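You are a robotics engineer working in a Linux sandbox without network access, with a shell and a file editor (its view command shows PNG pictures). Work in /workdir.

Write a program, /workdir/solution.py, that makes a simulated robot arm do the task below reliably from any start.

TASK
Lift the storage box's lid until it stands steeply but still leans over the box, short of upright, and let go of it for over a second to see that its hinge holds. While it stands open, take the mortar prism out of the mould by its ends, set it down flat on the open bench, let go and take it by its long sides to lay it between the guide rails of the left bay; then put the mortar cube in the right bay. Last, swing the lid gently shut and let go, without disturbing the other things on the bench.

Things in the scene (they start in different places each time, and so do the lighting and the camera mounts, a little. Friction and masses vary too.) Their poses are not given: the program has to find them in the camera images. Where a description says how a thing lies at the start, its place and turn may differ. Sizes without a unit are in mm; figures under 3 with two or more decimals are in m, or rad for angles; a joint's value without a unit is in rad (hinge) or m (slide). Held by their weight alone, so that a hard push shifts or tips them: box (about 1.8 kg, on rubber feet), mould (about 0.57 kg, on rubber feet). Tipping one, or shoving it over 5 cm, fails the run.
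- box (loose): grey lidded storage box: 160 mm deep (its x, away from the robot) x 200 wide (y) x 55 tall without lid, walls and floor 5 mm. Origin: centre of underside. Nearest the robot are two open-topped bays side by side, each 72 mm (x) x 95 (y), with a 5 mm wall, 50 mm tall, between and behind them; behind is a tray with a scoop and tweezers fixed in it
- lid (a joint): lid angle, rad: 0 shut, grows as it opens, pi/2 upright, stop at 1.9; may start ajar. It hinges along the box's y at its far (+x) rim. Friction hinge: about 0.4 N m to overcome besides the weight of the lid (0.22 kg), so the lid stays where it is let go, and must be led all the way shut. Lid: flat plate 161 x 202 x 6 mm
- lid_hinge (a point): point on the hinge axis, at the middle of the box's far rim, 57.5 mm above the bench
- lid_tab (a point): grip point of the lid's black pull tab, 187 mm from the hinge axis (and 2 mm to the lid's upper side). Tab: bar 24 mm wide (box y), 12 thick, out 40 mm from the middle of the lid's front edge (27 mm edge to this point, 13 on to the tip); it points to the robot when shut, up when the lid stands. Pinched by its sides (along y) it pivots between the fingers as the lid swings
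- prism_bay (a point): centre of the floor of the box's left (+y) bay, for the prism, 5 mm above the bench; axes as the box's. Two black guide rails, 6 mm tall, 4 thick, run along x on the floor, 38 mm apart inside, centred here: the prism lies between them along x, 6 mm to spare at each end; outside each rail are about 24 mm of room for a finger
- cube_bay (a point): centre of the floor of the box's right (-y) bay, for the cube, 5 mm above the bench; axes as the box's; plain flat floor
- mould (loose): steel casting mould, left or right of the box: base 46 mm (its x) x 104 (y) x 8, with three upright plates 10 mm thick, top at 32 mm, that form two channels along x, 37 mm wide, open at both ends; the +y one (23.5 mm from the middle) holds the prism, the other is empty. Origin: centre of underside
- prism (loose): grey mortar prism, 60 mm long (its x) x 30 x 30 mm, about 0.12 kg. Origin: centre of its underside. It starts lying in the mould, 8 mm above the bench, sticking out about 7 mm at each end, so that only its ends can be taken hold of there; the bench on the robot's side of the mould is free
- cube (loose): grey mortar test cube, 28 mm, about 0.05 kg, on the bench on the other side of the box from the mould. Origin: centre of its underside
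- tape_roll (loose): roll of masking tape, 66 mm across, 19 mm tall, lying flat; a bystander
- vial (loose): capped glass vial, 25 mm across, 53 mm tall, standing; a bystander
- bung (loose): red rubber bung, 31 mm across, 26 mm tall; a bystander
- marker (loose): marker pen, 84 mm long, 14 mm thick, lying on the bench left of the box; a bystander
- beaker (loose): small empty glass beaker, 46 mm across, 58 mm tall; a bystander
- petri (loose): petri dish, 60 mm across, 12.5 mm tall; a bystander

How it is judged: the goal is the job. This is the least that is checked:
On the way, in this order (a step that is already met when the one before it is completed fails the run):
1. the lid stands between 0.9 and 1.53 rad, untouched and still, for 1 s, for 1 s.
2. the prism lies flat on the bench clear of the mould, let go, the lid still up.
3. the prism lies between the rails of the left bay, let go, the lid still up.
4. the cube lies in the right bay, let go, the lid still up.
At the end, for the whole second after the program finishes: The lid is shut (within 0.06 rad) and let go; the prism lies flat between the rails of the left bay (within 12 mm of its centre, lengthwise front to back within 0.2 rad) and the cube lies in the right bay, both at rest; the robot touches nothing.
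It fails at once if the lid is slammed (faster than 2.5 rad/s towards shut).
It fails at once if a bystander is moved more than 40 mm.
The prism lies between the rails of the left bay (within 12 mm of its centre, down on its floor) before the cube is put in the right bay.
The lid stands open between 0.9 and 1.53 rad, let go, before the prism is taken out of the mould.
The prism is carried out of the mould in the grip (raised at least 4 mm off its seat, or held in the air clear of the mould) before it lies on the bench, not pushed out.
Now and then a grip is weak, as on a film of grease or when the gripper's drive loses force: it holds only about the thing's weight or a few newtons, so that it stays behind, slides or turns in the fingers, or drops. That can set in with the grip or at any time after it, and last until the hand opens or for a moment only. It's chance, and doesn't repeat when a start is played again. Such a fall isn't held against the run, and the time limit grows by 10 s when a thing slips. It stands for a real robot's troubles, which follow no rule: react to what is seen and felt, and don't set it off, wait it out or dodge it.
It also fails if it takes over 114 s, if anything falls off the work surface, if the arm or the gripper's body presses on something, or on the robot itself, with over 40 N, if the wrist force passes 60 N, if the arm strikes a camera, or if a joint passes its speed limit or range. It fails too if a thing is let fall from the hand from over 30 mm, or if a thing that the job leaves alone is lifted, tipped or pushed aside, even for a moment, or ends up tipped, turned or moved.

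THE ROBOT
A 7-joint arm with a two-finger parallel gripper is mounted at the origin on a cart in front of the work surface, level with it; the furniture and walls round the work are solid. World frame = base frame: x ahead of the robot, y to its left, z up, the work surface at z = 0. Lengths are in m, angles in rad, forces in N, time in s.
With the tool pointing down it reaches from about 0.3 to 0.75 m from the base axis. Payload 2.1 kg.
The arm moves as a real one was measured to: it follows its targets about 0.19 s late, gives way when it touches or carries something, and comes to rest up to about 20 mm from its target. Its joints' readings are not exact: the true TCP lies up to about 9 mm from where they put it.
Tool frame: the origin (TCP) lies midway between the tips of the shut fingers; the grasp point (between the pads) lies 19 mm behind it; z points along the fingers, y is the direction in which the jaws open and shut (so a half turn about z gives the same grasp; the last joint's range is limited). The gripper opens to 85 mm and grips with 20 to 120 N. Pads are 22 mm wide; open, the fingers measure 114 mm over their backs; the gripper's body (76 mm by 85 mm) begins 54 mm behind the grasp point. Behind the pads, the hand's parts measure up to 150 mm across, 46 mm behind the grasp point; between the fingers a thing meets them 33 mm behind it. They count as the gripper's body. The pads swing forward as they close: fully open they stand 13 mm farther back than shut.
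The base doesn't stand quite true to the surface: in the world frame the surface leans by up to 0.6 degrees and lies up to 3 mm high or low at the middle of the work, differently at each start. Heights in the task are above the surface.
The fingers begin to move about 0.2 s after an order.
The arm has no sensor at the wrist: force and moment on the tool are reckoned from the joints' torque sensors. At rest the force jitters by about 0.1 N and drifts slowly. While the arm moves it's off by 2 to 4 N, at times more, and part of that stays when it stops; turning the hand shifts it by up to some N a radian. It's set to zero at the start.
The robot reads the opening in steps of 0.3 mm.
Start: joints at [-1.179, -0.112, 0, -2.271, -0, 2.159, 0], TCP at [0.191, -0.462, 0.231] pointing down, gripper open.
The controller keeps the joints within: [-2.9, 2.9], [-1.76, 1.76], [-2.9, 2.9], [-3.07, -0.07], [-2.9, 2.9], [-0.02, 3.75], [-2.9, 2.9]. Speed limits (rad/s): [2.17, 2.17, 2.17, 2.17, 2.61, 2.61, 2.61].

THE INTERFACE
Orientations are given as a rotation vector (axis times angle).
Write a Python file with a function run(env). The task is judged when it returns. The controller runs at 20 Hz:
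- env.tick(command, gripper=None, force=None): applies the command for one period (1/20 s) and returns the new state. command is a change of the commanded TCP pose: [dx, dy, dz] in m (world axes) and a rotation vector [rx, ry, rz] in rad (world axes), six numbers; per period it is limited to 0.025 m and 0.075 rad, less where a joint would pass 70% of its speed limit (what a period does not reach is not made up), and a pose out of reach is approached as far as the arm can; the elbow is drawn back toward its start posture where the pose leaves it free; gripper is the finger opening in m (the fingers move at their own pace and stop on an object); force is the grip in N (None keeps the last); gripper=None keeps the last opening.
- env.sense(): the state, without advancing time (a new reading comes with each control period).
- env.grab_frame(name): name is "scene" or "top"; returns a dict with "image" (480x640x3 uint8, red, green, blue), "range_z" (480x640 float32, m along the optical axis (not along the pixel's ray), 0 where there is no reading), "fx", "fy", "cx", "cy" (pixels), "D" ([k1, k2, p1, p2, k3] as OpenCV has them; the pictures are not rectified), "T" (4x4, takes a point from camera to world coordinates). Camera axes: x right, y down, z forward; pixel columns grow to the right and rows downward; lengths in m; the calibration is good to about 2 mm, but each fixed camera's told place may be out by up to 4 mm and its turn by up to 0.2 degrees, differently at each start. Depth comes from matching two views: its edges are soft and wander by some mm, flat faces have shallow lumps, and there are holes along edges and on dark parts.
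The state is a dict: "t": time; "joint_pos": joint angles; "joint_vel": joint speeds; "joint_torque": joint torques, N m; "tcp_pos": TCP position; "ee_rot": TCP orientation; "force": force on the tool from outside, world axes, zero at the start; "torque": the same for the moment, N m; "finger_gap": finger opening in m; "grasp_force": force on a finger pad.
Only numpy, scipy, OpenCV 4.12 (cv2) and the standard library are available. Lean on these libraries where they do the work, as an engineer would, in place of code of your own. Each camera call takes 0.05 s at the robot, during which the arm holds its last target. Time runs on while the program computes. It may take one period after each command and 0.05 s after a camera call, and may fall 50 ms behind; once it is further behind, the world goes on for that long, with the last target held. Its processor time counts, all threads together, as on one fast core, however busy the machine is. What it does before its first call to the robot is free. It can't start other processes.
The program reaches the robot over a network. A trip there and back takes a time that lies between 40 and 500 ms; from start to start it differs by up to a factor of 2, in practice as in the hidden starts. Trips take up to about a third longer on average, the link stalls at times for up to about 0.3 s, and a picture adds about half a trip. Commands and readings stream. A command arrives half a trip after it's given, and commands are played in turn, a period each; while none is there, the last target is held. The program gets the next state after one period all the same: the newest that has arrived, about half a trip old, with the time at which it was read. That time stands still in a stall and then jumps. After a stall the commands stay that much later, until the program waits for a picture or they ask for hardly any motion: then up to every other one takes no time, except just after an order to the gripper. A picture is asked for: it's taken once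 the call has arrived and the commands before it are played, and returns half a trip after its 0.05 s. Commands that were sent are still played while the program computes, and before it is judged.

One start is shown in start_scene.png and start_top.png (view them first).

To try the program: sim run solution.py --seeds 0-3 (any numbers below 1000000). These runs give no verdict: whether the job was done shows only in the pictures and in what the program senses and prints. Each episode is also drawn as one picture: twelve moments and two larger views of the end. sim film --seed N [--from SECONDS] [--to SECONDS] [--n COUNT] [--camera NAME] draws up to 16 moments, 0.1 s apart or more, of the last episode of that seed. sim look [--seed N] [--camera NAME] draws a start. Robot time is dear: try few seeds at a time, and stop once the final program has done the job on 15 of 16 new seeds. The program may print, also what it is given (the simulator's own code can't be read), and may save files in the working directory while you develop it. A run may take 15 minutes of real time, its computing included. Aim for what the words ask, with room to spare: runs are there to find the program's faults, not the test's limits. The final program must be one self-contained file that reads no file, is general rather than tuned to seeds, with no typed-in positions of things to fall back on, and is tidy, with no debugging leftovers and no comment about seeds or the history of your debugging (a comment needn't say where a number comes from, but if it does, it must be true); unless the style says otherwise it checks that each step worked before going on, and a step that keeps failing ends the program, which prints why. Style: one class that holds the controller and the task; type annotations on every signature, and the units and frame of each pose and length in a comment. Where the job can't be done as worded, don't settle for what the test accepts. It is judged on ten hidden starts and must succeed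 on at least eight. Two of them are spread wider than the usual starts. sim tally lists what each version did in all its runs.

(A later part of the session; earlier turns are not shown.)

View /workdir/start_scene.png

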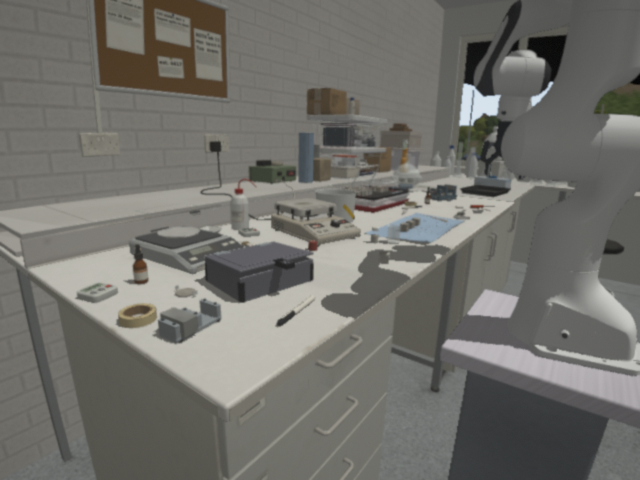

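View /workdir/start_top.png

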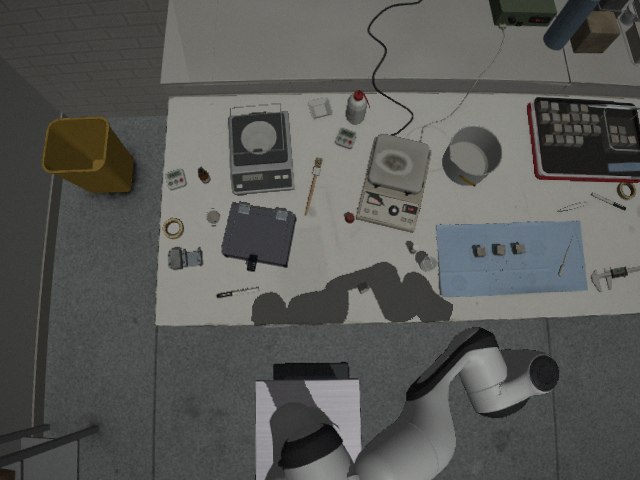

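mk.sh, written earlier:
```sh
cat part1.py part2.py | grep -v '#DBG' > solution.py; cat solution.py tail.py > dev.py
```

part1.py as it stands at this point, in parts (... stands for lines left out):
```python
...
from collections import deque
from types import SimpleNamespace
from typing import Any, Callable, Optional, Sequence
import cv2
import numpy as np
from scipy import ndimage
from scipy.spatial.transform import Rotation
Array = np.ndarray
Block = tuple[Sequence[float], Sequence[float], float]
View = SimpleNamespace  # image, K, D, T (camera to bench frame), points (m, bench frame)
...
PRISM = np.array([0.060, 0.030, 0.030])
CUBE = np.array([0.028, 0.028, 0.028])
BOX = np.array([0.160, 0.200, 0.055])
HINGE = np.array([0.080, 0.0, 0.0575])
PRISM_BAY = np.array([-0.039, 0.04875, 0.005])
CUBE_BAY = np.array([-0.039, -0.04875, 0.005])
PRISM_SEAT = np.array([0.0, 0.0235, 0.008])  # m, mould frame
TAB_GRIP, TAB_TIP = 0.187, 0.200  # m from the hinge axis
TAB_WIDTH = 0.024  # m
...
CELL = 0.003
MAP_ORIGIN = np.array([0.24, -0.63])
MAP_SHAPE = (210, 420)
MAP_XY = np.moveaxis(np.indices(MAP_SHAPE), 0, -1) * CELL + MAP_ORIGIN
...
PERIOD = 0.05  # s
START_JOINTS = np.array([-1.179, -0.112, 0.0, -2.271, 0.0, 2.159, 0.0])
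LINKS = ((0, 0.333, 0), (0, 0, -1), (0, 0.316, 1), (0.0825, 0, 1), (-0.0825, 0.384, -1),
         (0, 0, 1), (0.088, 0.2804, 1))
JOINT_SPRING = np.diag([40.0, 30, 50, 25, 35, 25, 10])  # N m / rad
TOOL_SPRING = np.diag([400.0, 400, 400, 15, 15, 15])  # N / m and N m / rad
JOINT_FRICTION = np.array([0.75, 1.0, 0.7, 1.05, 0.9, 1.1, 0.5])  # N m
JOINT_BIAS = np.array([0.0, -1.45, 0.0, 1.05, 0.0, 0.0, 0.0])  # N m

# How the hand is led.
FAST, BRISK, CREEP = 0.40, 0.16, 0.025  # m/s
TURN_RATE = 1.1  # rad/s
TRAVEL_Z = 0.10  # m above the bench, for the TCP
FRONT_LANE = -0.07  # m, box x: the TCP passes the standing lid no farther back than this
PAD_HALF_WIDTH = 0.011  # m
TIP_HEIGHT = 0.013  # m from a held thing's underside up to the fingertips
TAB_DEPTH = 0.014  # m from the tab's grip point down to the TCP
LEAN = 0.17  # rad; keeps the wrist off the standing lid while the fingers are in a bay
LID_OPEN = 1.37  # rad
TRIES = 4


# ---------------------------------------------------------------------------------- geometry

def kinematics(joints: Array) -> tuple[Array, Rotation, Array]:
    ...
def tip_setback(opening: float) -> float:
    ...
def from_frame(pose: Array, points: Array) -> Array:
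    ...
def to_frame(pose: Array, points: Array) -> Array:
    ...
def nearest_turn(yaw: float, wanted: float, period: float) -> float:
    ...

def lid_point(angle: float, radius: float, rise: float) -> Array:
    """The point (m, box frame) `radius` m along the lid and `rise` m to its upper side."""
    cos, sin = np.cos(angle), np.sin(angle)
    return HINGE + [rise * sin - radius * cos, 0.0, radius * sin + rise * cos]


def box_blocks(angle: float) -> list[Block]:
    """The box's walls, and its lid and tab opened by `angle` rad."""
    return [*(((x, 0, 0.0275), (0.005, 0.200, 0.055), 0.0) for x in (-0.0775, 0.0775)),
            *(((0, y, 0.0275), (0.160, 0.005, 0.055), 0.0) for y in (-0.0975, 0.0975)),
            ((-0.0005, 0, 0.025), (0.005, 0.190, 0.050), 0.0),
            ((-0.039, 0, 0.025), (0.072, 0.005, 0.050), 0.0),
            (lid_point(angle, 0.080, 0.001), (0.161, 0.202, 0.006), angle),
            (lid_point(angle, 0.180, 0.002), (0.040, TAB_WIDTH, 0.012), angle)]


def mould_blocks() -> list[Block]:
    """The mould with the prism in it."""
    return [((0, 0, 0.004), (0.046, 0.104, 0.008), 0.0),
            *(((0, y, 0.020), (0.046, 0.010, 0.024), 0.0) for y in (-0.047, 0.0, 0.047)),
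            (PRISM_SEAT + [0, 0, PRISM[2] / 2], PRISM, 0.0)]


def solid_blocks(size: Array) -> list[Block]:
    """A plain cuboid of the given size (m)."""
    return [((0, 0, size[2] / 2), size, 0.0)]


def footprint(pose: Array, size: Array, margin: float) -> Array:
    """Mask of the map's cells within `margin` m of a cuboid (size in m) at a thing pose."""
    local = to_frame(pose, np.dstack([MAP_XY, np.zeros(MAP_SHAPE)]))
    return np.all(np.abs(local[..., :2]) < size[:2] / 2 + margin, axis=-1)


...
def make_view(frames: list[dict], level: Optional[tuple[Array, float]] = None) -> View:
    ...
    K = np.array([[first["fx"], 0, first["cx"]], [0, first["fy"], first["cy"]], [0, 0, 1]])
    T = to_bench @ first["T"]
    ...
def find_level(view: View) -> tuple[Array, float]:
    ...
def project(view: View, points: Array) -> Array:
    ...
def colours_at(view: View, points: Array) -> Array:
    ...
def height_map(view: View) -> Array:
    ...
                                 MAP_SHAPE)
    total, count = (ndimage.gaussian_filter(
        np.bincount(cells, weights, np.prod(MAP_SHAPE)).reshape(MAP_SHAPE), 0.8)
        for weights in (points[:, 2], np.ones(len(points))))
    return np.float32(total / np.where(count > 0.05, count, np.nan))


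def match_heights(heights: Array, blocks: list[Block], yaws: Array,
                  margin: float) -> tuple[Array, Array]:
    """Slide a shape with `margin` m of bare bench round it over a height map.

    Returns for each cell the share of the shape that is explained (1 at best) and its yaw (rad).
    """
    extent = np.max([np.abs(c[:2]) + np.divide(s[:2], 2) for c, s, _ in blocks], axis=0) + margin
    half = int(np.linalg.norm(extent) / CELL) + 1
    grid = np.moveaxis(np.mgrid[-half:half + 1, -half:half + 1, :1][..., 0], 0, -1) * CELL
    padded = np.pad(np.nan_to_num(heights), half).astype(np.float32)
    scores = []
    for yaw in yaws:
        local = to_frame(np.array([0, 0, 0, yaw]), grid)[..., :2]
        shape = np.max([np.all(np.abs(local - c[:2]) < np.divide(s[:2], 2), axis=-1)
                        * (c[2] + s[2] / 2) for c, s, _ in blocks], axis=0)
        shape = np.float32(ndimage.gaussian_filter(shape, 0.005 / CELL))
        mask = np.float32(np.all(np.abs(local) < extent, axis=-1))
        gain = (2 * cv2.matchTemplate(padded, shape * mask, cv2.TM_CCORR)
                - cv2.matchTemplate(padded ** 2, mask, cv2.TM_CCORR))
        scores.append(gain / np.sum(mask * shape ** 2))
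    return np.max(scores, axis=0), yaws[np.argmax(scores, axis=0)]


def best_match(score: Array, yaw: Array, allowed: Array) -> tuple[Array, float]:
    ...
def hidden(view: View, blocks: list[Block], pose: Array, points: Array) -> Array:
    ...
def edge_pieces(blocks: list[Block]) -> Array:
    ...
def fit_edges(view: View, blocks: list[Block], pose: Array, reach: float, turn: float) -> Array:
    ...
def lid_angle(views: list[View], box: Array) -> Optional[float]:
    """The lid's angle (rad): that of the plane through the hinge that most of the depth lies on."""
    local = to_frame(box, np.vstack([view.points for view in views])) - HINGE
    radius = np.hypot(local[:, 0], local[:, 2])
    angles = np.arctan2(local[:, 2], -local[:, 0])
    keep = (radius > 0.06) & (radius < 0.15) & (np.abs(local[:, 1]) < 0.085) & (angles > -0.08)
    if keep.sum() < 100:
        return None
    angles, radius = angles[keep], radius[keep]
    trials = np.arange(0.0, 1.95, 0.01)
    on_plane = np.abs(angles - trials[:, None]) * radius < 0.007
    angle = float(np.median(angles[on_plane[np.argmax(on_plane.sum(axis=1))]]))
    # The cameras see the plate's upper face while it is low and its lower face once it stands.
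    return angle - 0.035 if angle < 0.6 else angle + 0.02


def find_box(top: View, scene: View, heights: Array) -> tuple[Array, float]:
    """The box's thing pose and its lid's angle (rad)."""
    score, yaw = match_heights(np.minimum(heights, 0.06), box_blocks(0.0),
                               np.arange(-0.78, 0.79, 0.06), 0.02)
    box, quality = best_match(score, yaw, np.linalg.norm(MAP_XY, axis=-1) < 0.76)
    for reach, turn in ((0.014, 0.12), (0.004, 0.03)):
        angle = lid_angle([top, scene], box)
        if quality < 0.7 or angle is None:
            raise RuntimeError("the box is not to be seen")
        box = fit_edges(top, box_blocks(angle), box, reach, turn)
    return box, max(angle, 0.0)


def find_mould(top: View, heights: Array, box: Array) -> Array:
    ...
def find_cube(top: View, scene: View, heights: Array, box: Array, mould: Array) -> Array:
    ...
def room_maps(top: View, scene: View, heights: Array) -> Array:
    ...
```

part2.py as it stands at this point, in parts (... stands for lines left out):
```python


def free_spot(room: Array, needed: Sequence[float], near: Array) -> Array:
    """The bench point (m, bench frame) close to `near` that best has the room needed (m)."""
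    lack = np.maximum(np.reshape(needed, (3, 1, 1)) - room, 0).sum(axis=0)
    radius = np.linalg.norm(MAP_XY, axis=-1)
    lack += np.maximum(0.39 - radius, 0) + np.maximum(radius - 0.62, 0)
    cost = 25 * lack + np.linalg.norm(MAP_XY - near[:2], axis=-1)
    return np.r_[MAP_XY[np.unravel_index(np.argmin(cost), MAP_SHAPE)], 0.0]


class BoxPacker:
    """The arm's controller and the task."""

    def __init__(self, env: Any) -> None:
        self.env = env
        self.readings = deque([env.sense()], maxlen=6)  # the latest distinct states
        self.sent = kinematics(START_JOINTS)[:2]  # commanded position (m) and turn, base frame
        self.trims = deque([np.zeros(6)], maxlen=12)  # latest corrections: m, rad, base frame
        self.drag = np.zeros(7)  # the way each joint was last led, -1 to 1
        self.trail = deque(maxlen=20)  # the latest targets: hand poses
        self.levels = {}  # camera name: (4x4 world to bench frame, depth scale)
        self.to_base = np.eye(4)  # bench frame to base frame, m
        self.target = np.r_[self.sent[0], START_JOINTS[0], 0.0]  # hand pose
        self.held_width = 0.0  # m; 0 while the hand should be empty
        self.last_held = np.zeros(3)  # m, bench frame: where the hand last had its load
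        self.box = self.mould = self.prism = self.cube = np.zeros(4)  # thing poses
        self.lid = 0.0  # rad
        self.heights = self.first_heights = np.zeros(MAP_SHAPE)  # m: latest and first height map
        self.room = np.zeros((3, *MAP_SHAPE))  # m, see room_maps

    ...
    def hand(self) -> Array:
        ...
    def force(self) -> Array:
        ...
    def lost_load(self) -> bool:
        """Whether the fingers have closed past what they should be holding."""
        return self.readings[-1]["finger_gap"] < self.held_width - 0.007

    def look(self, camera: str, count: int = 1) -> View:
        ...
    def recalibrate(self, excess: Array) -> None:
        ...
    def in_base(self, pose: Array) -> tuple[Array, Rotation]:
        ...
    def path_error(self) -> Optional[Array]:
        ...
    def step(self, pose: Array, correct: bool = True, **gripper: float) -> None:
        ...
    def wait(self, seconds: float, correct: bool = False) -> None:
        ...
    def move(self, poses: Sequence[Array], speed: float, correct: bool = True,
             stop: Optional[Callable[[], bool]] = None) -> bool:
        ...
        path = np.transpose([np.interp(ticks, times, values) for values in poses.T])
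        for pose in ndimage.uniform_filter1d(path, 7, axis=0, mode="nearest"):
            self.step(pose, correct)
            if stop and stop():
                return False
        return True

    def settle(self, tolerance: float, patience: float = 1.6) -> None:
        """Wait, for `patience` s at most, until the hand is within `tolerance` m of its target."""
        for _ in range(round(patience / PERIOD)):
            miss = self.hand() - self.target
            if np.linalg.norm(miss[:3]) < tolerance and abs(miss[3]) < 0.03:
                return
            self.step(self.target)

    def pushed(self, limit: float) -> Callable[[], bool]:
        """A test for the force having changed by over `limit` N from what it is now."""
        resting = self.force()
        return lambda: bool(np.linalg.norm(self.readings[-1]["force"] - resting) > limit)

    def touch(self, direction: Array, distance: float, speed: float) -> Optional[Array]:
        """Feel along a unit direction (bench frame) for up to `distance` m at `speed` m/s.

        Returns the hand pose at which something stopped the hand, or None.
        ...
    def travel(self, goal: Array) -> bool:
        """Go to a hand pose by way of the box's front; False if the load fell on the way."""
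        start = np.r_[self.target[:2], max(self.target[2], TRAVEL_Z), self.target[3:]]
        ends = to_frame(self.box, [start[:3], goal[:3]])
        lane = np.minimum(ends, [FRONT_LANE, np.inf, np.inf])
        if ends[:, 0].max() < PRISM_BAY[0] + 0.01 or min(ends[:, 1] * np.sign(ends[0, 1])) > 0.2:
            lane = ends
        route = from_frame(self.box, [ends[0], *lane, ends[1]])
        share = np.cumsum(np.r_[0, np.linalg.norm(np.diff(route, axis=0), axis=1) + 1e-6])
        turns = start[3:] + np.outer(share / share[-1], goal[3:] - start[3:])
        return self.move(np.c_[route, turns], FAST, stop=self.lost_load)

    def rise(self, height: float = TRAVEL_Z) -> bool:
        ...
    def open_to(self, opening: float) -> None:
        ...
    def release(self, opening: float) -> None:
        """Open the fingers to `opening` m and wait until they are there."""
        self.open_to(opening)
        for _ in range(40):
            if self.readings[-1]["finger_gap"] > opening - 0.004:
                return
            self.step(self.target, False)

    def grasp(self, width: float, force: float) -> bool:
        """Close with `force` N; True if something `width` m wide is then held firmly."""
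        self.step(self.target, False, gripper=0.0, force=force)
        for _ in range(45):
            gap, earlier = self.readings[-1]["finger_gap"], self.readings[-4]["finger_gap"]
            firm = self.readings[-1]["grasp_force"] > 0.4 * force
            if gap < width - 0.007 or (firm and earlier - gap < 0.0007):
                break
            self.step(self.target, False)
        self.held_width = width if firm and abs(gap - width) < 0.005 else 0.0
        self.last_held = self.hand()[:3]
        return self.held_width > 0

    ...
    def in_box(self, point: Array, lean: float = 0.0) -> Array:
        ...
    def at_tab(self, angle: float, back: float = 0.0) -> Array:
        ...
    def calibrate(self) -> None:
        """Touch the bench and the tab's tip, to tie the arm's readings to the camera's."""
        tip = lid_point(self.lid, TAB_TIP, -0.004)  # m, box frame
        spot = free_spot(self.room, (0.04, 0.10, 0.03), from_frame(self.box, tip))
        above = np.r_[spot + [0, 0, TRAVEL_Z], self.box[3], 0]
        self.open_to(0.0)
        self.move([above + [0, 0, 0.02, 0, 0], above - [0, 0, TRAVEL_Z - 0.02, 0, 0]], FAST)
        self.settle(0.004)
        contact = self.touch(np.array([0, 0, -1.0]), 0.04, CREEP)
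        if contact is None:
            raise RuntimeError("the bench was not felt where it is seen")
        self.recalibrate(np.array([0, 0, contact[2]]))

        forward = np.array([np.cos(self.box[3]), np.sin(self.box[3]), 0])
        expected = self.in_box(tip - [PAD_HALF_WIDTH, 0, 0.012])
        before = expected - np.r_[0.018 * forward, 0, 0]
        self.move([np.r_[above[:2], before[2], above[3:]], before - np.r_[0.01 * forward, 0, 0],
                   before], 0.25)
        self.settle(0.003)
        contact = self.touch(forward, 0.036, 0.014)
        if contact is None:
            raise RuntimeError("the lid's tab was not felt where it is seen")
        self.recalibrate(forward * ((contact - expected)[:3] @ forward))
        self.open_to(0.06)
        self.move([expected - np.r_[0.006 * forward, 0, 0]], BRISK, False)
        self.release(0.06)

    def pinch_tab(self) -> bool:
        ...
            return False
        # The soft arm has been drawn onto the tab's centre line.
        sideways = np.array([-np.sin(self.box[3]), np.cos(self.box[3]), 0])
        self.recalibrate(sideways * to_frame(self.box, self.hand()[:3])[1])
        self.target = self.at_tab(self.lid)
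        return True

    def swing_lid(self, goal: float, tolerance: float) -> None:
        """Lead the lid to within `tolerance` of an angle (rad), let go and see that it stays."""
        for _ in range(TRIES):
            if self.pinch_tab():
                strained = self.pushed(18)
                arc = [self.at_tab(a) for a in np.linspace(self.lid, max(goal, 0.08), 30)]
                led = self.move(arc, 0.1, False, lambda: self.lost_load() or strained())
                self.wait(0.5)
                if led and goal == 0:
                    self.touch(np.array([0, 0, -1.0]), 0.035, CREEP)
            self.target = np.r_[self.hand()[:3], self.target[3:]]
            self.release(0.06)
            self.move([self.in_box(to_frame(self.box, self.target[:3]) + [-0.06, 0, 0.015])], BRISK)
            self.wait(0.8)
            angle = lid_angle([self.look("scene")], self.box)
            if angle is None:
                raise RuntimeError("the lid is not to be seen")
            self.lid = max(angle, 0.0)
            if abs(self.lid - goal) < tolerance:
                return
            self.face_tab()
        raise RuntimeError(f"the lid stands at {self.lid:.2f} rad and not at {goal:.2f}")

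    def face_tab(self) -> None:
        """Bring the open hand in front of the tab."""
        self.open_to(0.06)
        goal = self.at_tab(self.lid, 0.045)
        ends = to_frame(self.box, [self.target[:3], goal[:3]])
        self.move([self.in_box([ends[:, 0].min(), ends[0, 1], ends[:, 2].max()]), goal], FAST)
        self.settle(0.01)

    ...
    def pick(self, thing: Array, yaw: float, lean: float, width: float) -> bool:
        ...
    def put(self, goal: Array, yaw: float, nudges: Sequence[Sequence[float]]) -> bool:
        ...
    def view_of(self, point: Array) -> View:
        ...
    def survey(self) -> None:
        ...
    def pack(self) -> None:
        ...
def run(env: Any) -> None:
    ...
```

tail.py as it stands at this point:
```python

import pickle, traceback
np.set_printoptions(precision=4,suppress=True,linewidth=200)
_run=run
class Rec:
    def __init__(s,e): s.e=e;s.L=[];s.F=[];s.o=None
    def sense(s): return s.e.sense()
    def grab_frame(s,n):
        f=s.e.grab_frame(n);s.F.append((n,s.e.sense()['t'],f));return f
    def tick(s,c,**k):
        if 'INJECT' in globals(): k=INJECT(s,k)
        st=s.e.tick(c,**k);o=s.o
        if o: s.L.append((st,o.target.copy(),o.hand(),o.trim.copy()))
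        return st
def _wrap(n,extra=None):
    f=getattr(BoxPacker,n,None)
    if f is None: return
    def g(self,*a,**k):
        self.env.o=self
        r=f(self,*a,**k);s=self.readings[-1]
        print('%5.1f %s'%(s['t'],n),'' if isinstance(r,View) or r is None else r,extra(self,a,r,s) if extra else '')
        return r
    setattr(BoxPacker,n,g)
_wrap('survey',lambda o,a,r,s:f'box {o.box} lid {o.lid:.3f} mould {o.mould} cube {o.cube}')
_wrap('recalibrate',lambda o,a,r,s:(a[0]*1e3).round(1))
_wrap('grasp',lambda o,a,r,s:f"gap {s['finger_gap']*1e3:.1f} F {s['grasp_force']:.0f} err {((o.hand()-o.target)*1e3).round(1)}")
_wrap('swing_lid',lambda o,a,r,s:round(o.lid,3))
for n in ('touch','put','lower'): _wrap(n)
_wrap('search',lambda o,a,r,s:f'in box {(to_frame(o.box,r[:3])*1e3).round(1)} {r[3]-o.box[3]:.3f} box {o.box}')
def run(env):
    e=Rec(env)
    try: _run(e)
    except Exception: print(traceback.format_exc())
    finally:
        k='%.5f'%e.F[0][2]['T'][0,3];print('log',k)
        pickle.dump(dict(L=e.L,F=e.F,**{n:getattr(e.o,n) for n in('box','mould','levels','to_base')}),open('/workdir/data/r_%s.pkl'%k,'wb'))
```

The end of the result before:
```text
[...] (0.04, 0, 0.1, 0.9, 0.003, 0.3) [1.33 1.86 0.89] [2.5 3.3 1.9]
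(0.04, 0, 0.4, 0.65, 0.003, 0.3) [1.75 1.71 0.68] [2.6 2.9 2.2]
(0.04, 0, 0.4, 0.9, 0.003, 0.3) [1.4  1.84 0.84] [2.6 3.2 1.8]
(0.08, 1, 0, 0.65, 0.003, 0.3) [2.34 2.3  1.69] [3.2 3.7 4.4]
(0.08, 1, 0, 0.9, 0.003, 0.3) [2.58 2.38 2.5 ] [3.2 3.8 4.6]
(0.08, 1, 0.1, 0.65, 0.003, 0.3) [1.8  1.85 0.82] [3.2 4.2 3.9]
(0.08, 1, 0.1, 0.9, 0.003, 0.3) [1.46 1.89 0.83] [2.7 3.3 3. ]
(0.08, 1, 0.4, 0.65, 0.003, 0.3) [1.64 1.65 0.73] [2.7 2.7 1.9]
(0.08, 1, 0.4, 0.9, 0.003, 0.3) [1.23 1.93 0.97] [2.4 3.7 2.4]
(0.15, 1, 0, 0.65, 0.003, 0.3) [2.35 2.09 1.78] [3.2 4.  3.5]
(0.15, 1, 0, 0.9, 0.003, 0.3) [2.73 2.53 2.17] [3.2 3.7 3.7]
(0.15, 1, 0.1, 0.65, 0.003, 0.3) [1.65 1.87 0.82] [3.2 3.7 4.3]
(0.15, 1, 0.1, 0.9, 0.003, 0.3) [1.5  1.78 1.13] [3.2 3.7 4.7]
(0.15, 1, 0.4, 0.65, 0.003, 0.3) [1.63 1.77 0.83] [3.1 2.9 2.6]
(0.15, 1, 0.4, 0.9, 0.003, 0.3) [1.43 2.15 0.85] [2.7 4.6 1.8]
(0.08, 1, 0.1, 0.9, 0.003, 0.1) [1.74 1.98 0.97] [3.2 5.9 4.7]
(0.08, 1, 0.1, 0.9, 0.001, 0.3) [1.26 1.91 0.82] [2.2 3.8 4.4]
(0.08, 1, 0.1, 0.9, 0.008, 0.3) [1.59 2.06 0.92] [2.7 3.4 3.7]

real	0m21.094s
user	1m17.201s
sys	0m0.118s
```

```bash
cd /workdir; python - <<'E'
def rep(s,a,b):
    assert a in s,a
    return s.replace(a,b)
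def between(s,a,b,new): i=s.index(a);j=s.index(b,i);return s[:i]+new+s[j:]
s=open('part1.py').read()
s=between(s,'    angles, radius = angles[keep]','def find_box','''    angles, radius = angles[keep], radius[keep]
    # A low lid shows its raised top panel, a standing one its underside (m from the hinge plane).
    angles -= np.where(angles < 0.48, 0.008, -0.002) / radius
    on_plane = np.abs(angles - np.arange(0.0, 1.95, 0.01)[:, None]) * radius < 0.007
    return max(float(np.median(angles[on_plane[np.argmax(on_plane.sum(axis=1))]])), 0.0)


''')
s=rep(s,'return box, max(angle, 0.0)','return box, angle')
s=rep(s,'def match_heights(','''def shape_heights(blocks: list[Block], pose: Array, grid: Array) -> Array:
    """Heights (m) that level blocks at a thing pose show on a grid of x, y (m, bench frame)."""
    local = to_frame(pose, np.dstack([grid, np.zeros(grid.shape[:2])]))[..., :2]
    tops = [np.all(np.abs(local - centre[:2]) < np.divide(size[:2], 2), axis=-1)
            * (pose[2] + centre[2] + size[2] / 2) for centre, size, _ in blocks]
    return np.float32(ndimage.gaussian_filter(np.max(tops, axis=0), 0.005 / CELL))


def match_heights(''')
s=rep(s,'np.mgrid[-half:half + 1, -half:half + 1, :1][..., 0]','np.mgrid[-half:half + 1, -half:half + 1]')
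s=between(s,'        local = to_frame(np.array([0, 0, 0, yaw])','        gain =','''        pose = np.array([0, 0, 0, yaw])
        shape = shape_heights(blocks, pose, grid)
        mask = np.float32(footprint(pose, 2 * extent, 0.0, grid))
''')
s=between(s,'def footprint(','    return np.all(np.abs(local[..., :2])','''def footprint(pose: Array, size: Array, margin: float, grid: Array = MAP_XY) -> Array:
    """Mask of a grid's cells within `margin` m of a cuboid (size in m) at a thing pose."""
    local = to_frame(pose, np.dstack([grid, np.zeros(grid.shape[:2])]))
''')
s=between(s,'def box_blocks','def mould_blocks','''def wall_blocks() -> list[Block]:
    """The box's walls."""
    return [*(((x, 0, 0.0275), (0.005, 0.200, 0.055), 0.0) for x in (-0.0775, 0.0775)),
            *(((0, y, 0.0275), (0.160, 0.005, 0.055), 0.0) for y in (-0.0975, 0.0975)),
            ((-0.0005, 0, 0.025), (0.005, 0.190, 0.050), 0.0),
            ((-0.039, 0, 0.025), (0.072, 0.005, 0.050), 0.0)]


def box_blocks(angle: float) -> list[Block]:
    """The box's walls, and its lid and tab opened by `angle` rad."""
    return [*wall_blocks(), (lid_point(angle, 0.080, 0.001), (0.161, 0.202, 0.006), angle),
            (lid_point(angle, 0.180, 0.002), (0.040, TAB_WIDTH, 0.012), angle)]


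''')
s=rep(s,'FAST, BRISK, CREEP = 0.40, 0.16, 0.025','FAST, CARRY, BRISK, CREEP = 0.40, 0.24, 0.16, 0.02').replace('LID_OPEN = 1.37','LID_OPEN = 1.35')
s=rep(s,'TRIES = 4','DOWN = np.array([0.0, 0.0, -1.0])\nTRIES = 4')
open('part1.py','w').write(s)

s=open('part2.py').read()
for a,b in (('PV','0.3'),('PS*',''),('PG','0.07'),('PD','0.2'),('PF*','0.7 * '),('/ PE,','/ 0.003,')): s=rep(s,a,b)
s=rep(s,'class BoxPacker:','''def obstruction(heights: Array, thing: Array, yaw: float, width: float) -> float:
    """How far (m) things stand above the fingertips of a grip with a yaw (rad) and width (m)."""
    aside = width / 2 + 0.02
    fingers = from_frame(np.r_[thing[:3], yaw], [(0, aside, 0), (0, -aside, 0)])
    under = np.any([footprint(np.r_[finger, yaw], np.array([0.024, 0.018]), 0.0)
                    for finger in fingers], axis=0)
    return max(np.percentile(np.nan_to_num(heights[under]), 90) - thing[2] - TIP_HEIGHT, 0.0)


class BoxPacker:''')
s=rep(s,'        self.last_held = np.zeros(3)','        self.in_hand = np.zeros(3)  # m: the load\'s origin from the TCP, axes turned by the yaw\n        self.last_held = np.zeros(3)')
s=rep(s,'        self.heights = self.first_heights = np.zeros(MAP_SHAPE)  # m: latest and first height map','        self.heights = np.zeros(MAP_SHAPE)  # m: the latest height map\n        self.backdrop = np.zeros(MAP_SHAPE)  # m: the height map without box, prism and cube')
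s=rep(s,'< self.held_width - 0.007','< min(self.held_width, 0.014)').replace('have closed past what they should be holding','have closed where they should be holding something')
s=between(s,'    def settle(','    def pushed','''    def settle(self, tolerance: float, patience: float = 1.6) -> None:
        """Wait, for `patience` s at most, until the hand stays within `tolerance` m of its target."""
        calm = 0
        for _ in range(round(patience / PERIOD)):
            miss = self.hand() - self.target
            near = np.linalg.norm(miss[:3] * [1, 1, 0.5]) < tolerance and abs(miss[3]) < 0.03
            calm = calm + 1 if near else 0
            if calm == 3:
                return
            self.step(self.target)

''')
s=rep(s,'np.c_[route, turns], FAST, stop','np.c_[route, turns], CARRY if self.held_width else FAST,\n                         stop')
s=rep(s,'''                break
            self.step(self.target, False)
''','''                break
            self.step(self.target, gap > width + 0.01)
''')
s=rep(s,'np.array([0, 0, -1.0])','DOWN')
s=between(s,'    def swing_lid','    def face_tab','''    def see_lid(self) -> None:
        """Measure the lid's angle; from the side if it shows there, else from above."""
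        for camera in ("scene", "top"):
            angle = lid_angle([self.look(camera)], self.box)
            if angle is not None and (camera == "top" or not 0.3 < angle < 0.7):
                self.lid = angle
                return
        raise RuntimeError("the lid is not to be seen")

    def swing_lid(self, goal: float, tolerance: float) -> None:
        """Lead the lid to within `tolerance` of an angle (rad), let go and see that it stays."""
        for _ in range(TRIES):
            if self.pinch_tab():
                # The hinge's friction holds the soft arm back; the last bit shut is done by feel.
                end = goal + 0.06 * np.sign(goal - self.lid) if goal else 0.02
                arc = [self.at_tab(angle) for angle in np.linspace(self.lid, end, 30)]
                strained = self.pushed(18)
                led = self.move(arc, 0.1, False, lambda: self.lost_load() or strained())
                self.wait(0.6)
                if led and not goal:
                    self.touch(DOWN, 0.016, 0.012)
            self.target = np.r_[self.hand()[:3], self.target[3:]]
            self.release(0.06)
            self.move([self.in_box(to_frame(self.box, self.target[:3]) + [-0.06, 0, 0.015])],
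                      BRISK, False)
            self.wait(0.8)
            self.see_lid()
            if abs(self.lid - goal) < tolerance:
                return
            self.face_tab()
        raise RuntimeError(f"the lid stands at {self.lid:.2f} rad and not at {goal:.2f}")

''')
s=between(s,'    def pick(','def run(','''    def is_in_box(self, point: Array) -> bool:
        """Whether a point (m, bench frame) is within the box's outline."""
        return bool(np.all(np.abs(to_frame(self.box, point[:3])[:2]) < BOX[:2] / 2))

    def pick(self, thing: Array, yaw: float, lean: float, width: float) -> bool:
        """Lift the thing at a thing pose, `width` m across the jaws, with a yaw and lean in rad."""
        grip = np.r_[thing[:2], thing[2] + TIP_HEIGHT - tip_setback(width), yaw, lean]
        boxed = self.is_in_box(thing)
        hover = grip + [0, 0, 0.05 if boxed else 0.032, 0, 0]
        opening = min(width + (0.014 if boxed else 0.03), 0.085)
        self.last_held = thing[:3]
        self.open_to(opening)
        if np.linalg.norm(self.target[:2] - grip[:2]) > 0.02:
            self.travel(np.r_[grip[:2], max(TRAVEL_Z, hover[2]), grip[3:]])
        self.move([hover], BRISK)
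        self.settle(0.003)
        if self.move([grip], 0.06, stop=self.pushed(7)):
            self.settle(0.002, 1.0)
            if self.grasp(width, 50):
                self.in_hand = to_frame(self.hand()[:4], thing[:3]) * [1, 0, 1]
                self.move([hover], 0.07)
                if self.rise():
                    return True
        if not self.lost_load():
            self.target = np.r_[self.hand()[:3], self.target[3:]]
            self.release(opening)
        return False

    def lower(self, seat: Array, tolerance: float) -> float:
        """Lower the load to a hand pose, kept to `tolerance` m; how far above it (m) it landed."""
        if self.move([seat + [0, 0, 0.012, 0, 0]], 0.07, stop=self.pushed(8)):
            self.settle(tolerance, 1.2)
            if self.hand()[2] < seat[2] + 0.018:
                self.touch(DOWN, 0.024, CREEP)
        self.target = np.r_[self.target[:2], self.hand()[2], self.target[3:]]
        return self.target[2] - seat[2]

    def put(self, goal: Array, yaw: float, rails: bool = False) -> Optional[Array]:
        """Set the load down at a point (m, bench frame) with a hand yaw (rad) and let go.

        Returns the hand pose at which it was let go; None if it fell or would not go down.
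        """
        seat = np.r_[from_frame(np.r_[goal, yaw], -self.in_hand), yaw, self.target[4]]
        boxed, tolerance = self.is_in_box(goal), 0.0015 if rails else 0.004
        if not self.travel(np.r_[seat[:2], TRAVEL_Z, seat[3:]]):
            return None
        self.move([seat + [0, 0, 0.062 if boxed else 0.035, 0, 0]], BRISK)
        if rails:
            self.settle(0.002)
        excess = self.lower(seat, tolerance)
        on_wall, on_rail = boxed and excess > 0.03, rails and 0.004 < excess < 0.009
        if on_wall or on_rail:
            nudge = np.array([0.007, 0, 0] if on_wall else [0, 0.005, 0])  # m, hand's axes
            for sign in (1, -1, 0):
                if not self.rise(self.target[2] + 0.008):
                    break
                shifted = np.r_[from_frame(seat[:4], sign * nudge), seat[3:]]
                self.move([np.r_[shifted[:2], self.target[2:]]], BRISK)
                excess = self.lower(shifted, tolerance)
                if excess < (0.03 if on_wall else 0.004):
                    break
        if self.lost_load() or (boxed and excess > 0.03):
            return None
        hand = self.hand()
        self.release(self.held_width + (0.012 if boxed else 0.02))
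        return hand

    def search(self, name: str, size: Array, other: Array, other_size: Array) -> Array:
        """Draw the arm aside and find the thing last handled, of a size in m; its thing pose.

        `other` and `other_size` are the thing pose and size (m) of the other mortar piece.
        """
        near = self.last_held
        self.held_width = 0.0
        self.rise()
        bearing = np.arctan2(near[1], near[0]) + 0.6
        yaw = np.clip(self.target[3], bearing - 1.8, bearing + 1.8)
        self.travel(np.array([0.42 * np.cos(bearing), 0.42 * np.sin(bearing), 0.12, yaw, LEAN]))
        top = self.look("top", 2)
        self.heights = height_map(top)
        if self.is_in_box(near):
            box = fit_edges(top, box_blocks(self.lid), self.box, 0.012, 0.1)
            if np.linalg.norm((box - self.box) * [1, 1, 0, 0.1]) > 0.004:
                self.box = box

        open_box = [*wall_blocks(), ((0, 0, 0.0025), (*BOX[:2], 0.005), 0.0)]
        known = self.backdrop + np.maximum(shape_heights(open_box, self.box, MAP_XY),
                                           shape_heights(solid_blocks(other_size), other, MAP_XY))
        extra = np.minimum(self.heights - known, size[2])
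        extra[footprint(np.r_[from_frame(self.box, HINGE), self.box[3]], BOX * [0, 1, 0], 0.04)] = 0
        pose, quality = best_match(
            *match_heights(extra, solid_blocks(size), np.arange(0, np.pi, np.pi / 16), 0.008),
            np.linalg.norm(MAP_XY - near[:2], axis=-1) < 0.16)
        if quality < 0.4:
            raise RuntimeError(f"the {name} is not to be seen any more")
        if self.is_in_box(pose):
            pose[2] = PRISM_BAY[2]
        elif np.all(np.abs(to_frame(self.mould, pose[:3])[:2]) < [0.025, 0.052]):
            pose[2] = PRISM_SEAT[2]
        underside = np.nanmedian(self.heights[footprint(pose, size, -0.008)]) - size[2]
        if underside > pose[2] + 0.011:
            pose[2] = underside
        return fit_edges(top, solid_blocks(size), pose, 0.01, 0.4 if size[0] > size[1] else 0.8)

    def lay_on_bench(self, yaw: float) -> Optional[Array]:
        """Set the load down on free bench nearby, with a hand yaw (rad); as `put`."""
        near = self.target[:3] - [0.1, 0, 0]
        return self.put(free_spot(self.room, (0.06, 0.085, 0.05), near), yaw)

    def unmould_prism(self) -> None:
        """Take the prism by its ends and lay it flat on the open bench."""
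        for _ in range(TRIES):
            # Of the two like grips, this one turns the wrist's knob away from the lid.
            outward = self.box[3] + np.copysign(np.pi / 2, to_frame(self.box, self.prism[:3])[1])
            bearing = np.arctan2(self.prism[1], self.prism[0])
            yaw = nearest_turn(self.prism[3] + np.pi / 2, (outward + bearing) / 2, np.pi)
            hand = self.lay_on_bench(outward) if self.pick(self.prism, yaw, 0.0, PRISM[0]) else None
            if hand is not None:
                self.prism = np.r_[from_frame(hand, self.in_hand)[:2], 0.0, hand[3] - np.pi / 2]
                self.rise(0.045)
                return
            self.prism = self.search("prism", PRISM, self.cube, CUBE)
            if self.prism[2] == 0 and self.sides_are_free():
                if np.any(np.abs(to_frame(self.mould, self.prism[:3])[:2]) > [0.08, 0.11]):
                    return
                # It fell right beside the mould, where its ends may be out of reach.
                yaw = nearest_turn(self.prism[3], bearing, np.pi)
                if self.pick(self.prism, yaw, LEAN, PRISM[1]):
                    hand = self.lay_on_bench(self.box[3])
                if hand is not None:
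                    self.prism = np.r_[from_frame(hand, self.in_hand)[:2], 0.0, hand[3]]
                    return
                self.prism = self.search("prism", PRISM, self.cube, CUBE)
        raise RuntimeError("the prism could not be taken by its ends and laid on the bench")

    def sides_are_free(self) -> bool:
        """Whether the fingers can get at the prism's long sides as well as at its ends."""
        sides = obstruction(self.heights, self.prism, self.prism[3], PRISM[1])
        ends = obstruction(self.heights, self.prism, self.prism[3] + np.pi / 2, PRISM[0])
        return self.prism[2] != PRISM_SEAT[2] and sides < ends + 0.004

    def stow_prism(self) -> None:
        """Take the prism by its long sides, lay it between the rails and see that it is there."""
        for _ in range(TRIES):
            yaw = nearest_turn(self.prism[3], np.arctan2(self.prism[1], self.prism[0]) / 2, np.pi)
            felt_floor = False
            if self.pick(self.prism, yaw, LEAN, PRISM[1]):
                hand = self.put(from_frame(self.box, PRISM_BAY), self.box[3], rails=True)
                if hand is not None:
                    felt_floor = abs(hand[2] + self.in_hand[2] - PRISM_BAY[2]) < 0.004
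                elif not self.lost_load():
                    self.rise()
                    self.lay_on_bench(self.box[3])
            self.prism = self.search("prism", PRISM, self.cube, CUBE)
            miss = np.r_[to_frame(self.box, self.prism[:3]) - PRISM_BAY,
                         nearest_turn(self.prism[3] - self.box[3], 0.0, np.pi)]
            if np.all(np.abs(miss) < [0.011, 0.008 if felt_floor else 0.005, 0.005, 0.17]):
                return
            if not self.is_in_box(self.prism) and not self.sides_are_free():
                self.unmould_prism()
        raise RuntimeError("the prism could not be laid between the rails")

    def stow_cube(self) -> None:
        """Put the cube in the right bay and see that it is there."""
        for _ in range(TRIES):
            square = nearest_turn(self.cube[3], self.box[3], np.pi / 2)
            across = square - np.copysign(np.pi / 2, square - self.box[3])
            blocked = [obstruction(self.heights, self.cube, yaw, CUBE[1]) for yaw in (square, across)]
            yaw = square if blocked[0] < blocked[1] + 0.003 else across
            if self.pick(self.cube, yaw, LEAN, CUBE[1]):
                hand = self.put(from_frame(self.box, CUBE_BAY), self.box[3])
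                if hand is None and not self.lost_load():
                    self.rise()
                    self.lay_on_bench(self.box[3])
            self.cube = self.search("cube", CUBE, self.prism, PRISM)
            if np.all(np.abs(to_frame(self.box, self.cube[:3]) - CUBE_BAY) < [0.028, 0.04, 0.005]):
                return
        raise RuntimeError("the cube could not be put in the right bay")

    # ------------------------------------------------------------------------------- the job

    def survey(self) -> None:
        """Find the things on the bench."""
        top, scene = self.look("top", 3), self.look("scene")
        self.to_base = np.linalg.inv(self.levels["top"][0])
        self.target = self.hand()
        self.heights = height_map(top)
        self.box, self.lid = find_box(top, scene, self.heights)
        self.mould = find_mould(top, self.heights, self.box)
        self.prism = np.r_[from_frame(self.mould, PRISM_SEAT), self.mould[3]]
        self.cube = find_cube(top, scene, self.heights, self.box, self.mould)
        self.room = room_maps(top, scene, self.heights)
        self.levels["scene"][0][:3, 3] -= front_wall_offset(scene, self.box)
        modelled = (footprint(self.box, BOX + [0.06, 0, 0], 0.015) | footprint(self.cube, CUBE, 0.012)
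                    | footprint(self.mould, np.array([PRISM[0], 0.104]), 0.012))
        self.backdrop = (np.where(modelled | ~(self.heights > 0.006), 0, self.heights)
                         + shape_heights(mould_blocks()[:-1], self.mould, MAP_XY))

    def pack(self) -> None:
        """Do the whole job."""
        self.survey()
        self.calibrate()
        self.swing_lid(LID_OPEN, 0.12)
        self.unmould_prism()
        self.stow_prism()
        self.stow_cube()
        self.face_tab()
        self.see_lid()
        self.swing_lid(0.0, 0.035)


''')
s=rep(s,'def free_spot(','''def front_wall_offset(view: View, box: Array) -> Array:
    """How far (m, bench frame) a camera sees the front wall from where the box's pose has it."""
    local = to_frame(box, view.points) - [-BOX[0] / 2, 0, BOX[2] / 2]
    wall = local[np.all(np.abs(local) < [0.015, 0.08, 0.015], axis=1), 0]
    return np.array([np.cos(box[3]), np.sin(box[3]), 0]) * (np.median(wall) if len(wall) > 50 else 0)


def free_spot(''')
open('part2.py','w').write(s)
s=open('tail.py').read()
s=s.replace('o.trim.copy()','o.trims[-1].copy()').replace("_wrap('swing_lid'","_wrap('see_lid'").replace("for n in ('touch','put','lower'): _wrap(n)","_wrap('lower',lambda o,a,r,s:f'err {((o.hand()-o.target)*1e3).round(1)} inhand {(o.in_hand*1e3).round(1)}')")
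s+='''
_fe=fit_edges;_bm=best_match
def fit_edges(v,b,p,reach,turn):
    r=_fe(v,b,p,reach,turn)
    if reach==.012: print('      box refit',((r-p)*1e3).round(1))
    return r
def best_match(*a):
    r=_bm(*a);print('      match %.2f'%r[1],end='');return r
'''
open('tail.py','w').write(s)
E
sh mk.sh; sim run dev.py --seeds 1-3
```

```text
seed 1: ran (87.52 s, 2.15 s of it while the program computed)
  peaks (forces smoothed over 0.04 s; joint_speed as a share of its limit): {'wrist_N': 18.21, 'joint_speed': 0.64}
  printed:
          match 0.96      match 0.94  0.0 survey  box [0.5708 0.0715 0.     0.183 ] lid 0.095 mould [ 0.4842 -0.2524  0.     -0.115 ] cube [0.5937 0.324  0.     0.0785]
      6.9 recalibrate  [0.  0.  2.9]
     10.9 recalibrate  [6.4 1.2 0. ]
     13.8 grasp True gap 23.3 F 29 err [ 0.1 -4.3 -1.3 -5.5 -2.8]
     13.8 recalibrate  [ 0.8 -4.2 -0. ]
     19.4 see_lid  1.323
     25.6 grasp True gap 59.3 F 54 err [ 0.7 -0.3  0.7 -0.3  0.5]
     31.0 lower -0.00079985163254866 err [ 0.2 -0.9  0.  -0.3  2.9] inhand [-0.3 -0.  -7.2]
     37.1 grasp True gap 28.9 F 51 err [ 2.2 -0.2  1.7  4.2  0.6]
          match 0.94 39.7 search [ 0.3857 -0.2223  0.      0.1563] in box [-235.5 -255.3    0. ] -0.027 box [0.5708 0.0715 0.     0.183 ]
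     45.5 grasp True gap 28.9 F 51 err [ 2.8 -0.6  1.3 -1.5  6.4]
     53.9 lower 0.0005262835914815467 err [-0.2 -1.   0.  -1.   0.9] inhand [ -2.6   0.  -12.7]
          box refit [ -0.4   0.8   0.  -10. ]
          match 0.89 56.5 search [0.528  0.1137 0.005  0.1563] in box [-34.4  49.2   5. ] -0.027 box [0.5708 0.0715 0.     0.183 ]
     62.6 grasp True gap 27.0 F 52 err [1.7 1.3 1.8 5.1 5.8]
     69.5 lower -0.000438937810004706 err [-0.6  0.6  0.   1.2 -0.5] inhand [ -1.8  -0.  -13.4]
          box refit [ -0.4   0.8   0.  -10. ]
          match 0.89 72.0 search [0.5447 0.0187 0.005  0.1963] in box [-35.3 -47.2   5. ] 0.013 box [0.5708 0.0715 0.     0.183 ]
     75.1 see_lid  1.321
     78.4 grasp True gap 23.3 F 28 err [ 0.3 -4.1  0.   2.2 -1.3]
     78.4 recalibrate  [ 0.8 -4.1 -0. ]
     85.6 see_lid  0.0
    log 0.27698
seed 2: ran (80.41 s, 2.18 s of it while the program computed)
  peaks (forces smoothed over 0.04 s; joint_speed as a share of its limit): {'wrist_N': 23.7, 'joint_speed': 0.69}
  printed:
          match 0.95      match 0.97  0.0 survey  box [ 0.5293  0.0262  0.     -0.1665] lid 0.153 mould [ 0.4376 -0.2198  0.     -0.315 ] cube [ 0.4371  0.2202  0.     -0.8639]
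      7.9 recalibrate  [0.  0.  2.2]
     11.6 recalibrate  [ 1.9 -0.3  0. ]
     14.9 grasp True gap 23.6 F 26 err [ 0.4 -0.2 -2.   3.7  1.1]
     14.9 recalibrate  [-0.  -0.1 -0. ]
     20.6 see_lid  1.324
     26.9 grasp True gap 59.0 F 56 err [ 1.4 -0.7  1.1  1.9  0.2]
     32.4 lower -0.0010747310462265111 err [ 0.1 -1.4  0.  -1.8  0.6] inhand [-0.3 -0.  -7.7]
     39.0 grasp True gap 28.9 F 50 err [ 1.2 -0.2  1.1  4.8  1.6]
     47.2 lower 0.0008242045359033237 err [ 1.2 -0.3  0.  -3.9  6.5] inhand [ -1.2   0.  -12.5]
          box refit [2.  1.6 0.  0. ]
          match 0.91 49.8 search [0.5023 0.081  0.005  2.9852] in box [-35.6  49.6   5. ] 3.152 box [ 0.5293  0.0262  0.     -0.1665]
     56.3 grasp True gap 26.7 F 50 err [ 1.8 -1.1  0.5 -4.1  3.5]
     62.5 lower 0.0005879682048050977 err [ 0.7  0.   0.  -0.2  3.4] inhand [ -2.   -0.  -12.1]
          box refit [1.6 2.  0.  5. ]
          match 0.91 64.9 search [ 0.4857 -0.0143  0.005  -0.2437] in box [-36.3 -47.2   5. ] -0.077 box [ 0.5293  0.0262  0.     -0.1665]
     67.9 see_lid  1.33
     71.6 grasp True gap 23.3 F 30 err [ 1.  -2.9  0.5 -0.9 -0.5]
     71.6 recalibrate  [-0.4 -2.7 -0. ]
     78.5 see_lid  0.0
    log 0.24687
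seed 3: ran (83.28 s, 2.08 s of it while the program computed)
  peaks (forces smoothed over 0.04 s; joint_speed as a share of its limit): {'wrist_N': 17.45, 'joint_speed': 0.64}
  printed:
          match 0.95      match 0.94  0.0 survey  box [ 0.5429 -0.0137  0.      0.033 ] lid 0.167 mould [ 0.4823 -0.2831  0.     -0.245 ] cube [0.4038 0.234  0.     0.0785]
      6.6 recalibrate  [0.  0.  0.2]
     10.5 recalibrate  [6.1 0.2 0. ]
     13.3 grasp True gap 23.6 F 27 err [ 1.4  0.8 -0.7  5.  -1.1]
     13.3 recalibrate  [-0.   0.7  0. ]
     18.9 see_lid  1.32
     25.0 grasp True gap 59.0 F 56 err [ 0.8  0.1  0.4  1.7 -0. ]
     30.1 lower -0.0012891892727554038 err [-0.1 -0.8  0.  -0.4  2.5] inhand [ 0.3 -0.  -6.9]
     35.9 grasp True gap 28.9 F 51 err [ 1.   0.3  1.3  1.5 -0. ]
          match 0.97 38.5 search [ 0.389  -0.2613  0.      0.0163] in box [-162.  -242.4    0. ] -0.017 box [ 0.5429 -0.0137  0.      0.033 ]
     44.1 grasp True gap 28.9 F 50 err [ 2.  -0.3  1.2 -1.2  4.2]
     52.1 lower 0.0003051210925557879 err [0.9 0.5 0.  3.3 4.6] inhand [ -2.    0.  -12.6]
          box refit [ 1.2 -0.4  0.  -0. ]
          match 0.84 54.5 search [0.503  0.032  0.005  0.0163] in box [-38.3  47.    5. ] -0.017 box [ 0.5429 -0.0137  0.      0.033 ]
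     59.8 grasp True gap 27.0 F 51 err [  3.1   0.1   1.4 -22.3   3.1]
     66.1 lower 4.713882370344091e-05 err [ 0.6  0.4  0.  -3.9  3.7] inhand [ -3.1   0.  -12.9]
          box refit [1.6 0.  0.  5. ]
          match 0.92 68.6 search [ 0.51   -0.0657  0.005  -0.0073] in box [-34.6 -50.8   5. ] -0.040 box [ 0.5429 -0.0137  0.      0.033 ]
     71.5 see_lid  1.318
     74.8 grasp True gap 23.6 F 29 err [-0.  -1.9  0.7 -0.2 -3.2]
     74.8 recalibrate  [ 0.1 -1.9 -0. ]
     81.5 see_lid  0.0
    log 0.25035
seed 1 drawn, picture: /workdir/pics/film_17_1.png
seed 2 drawn, picture: /workdir/pics/film_17_2.png
seed 3 drawn, picture: /workdir/pics/film_17_3.png
3 run
```

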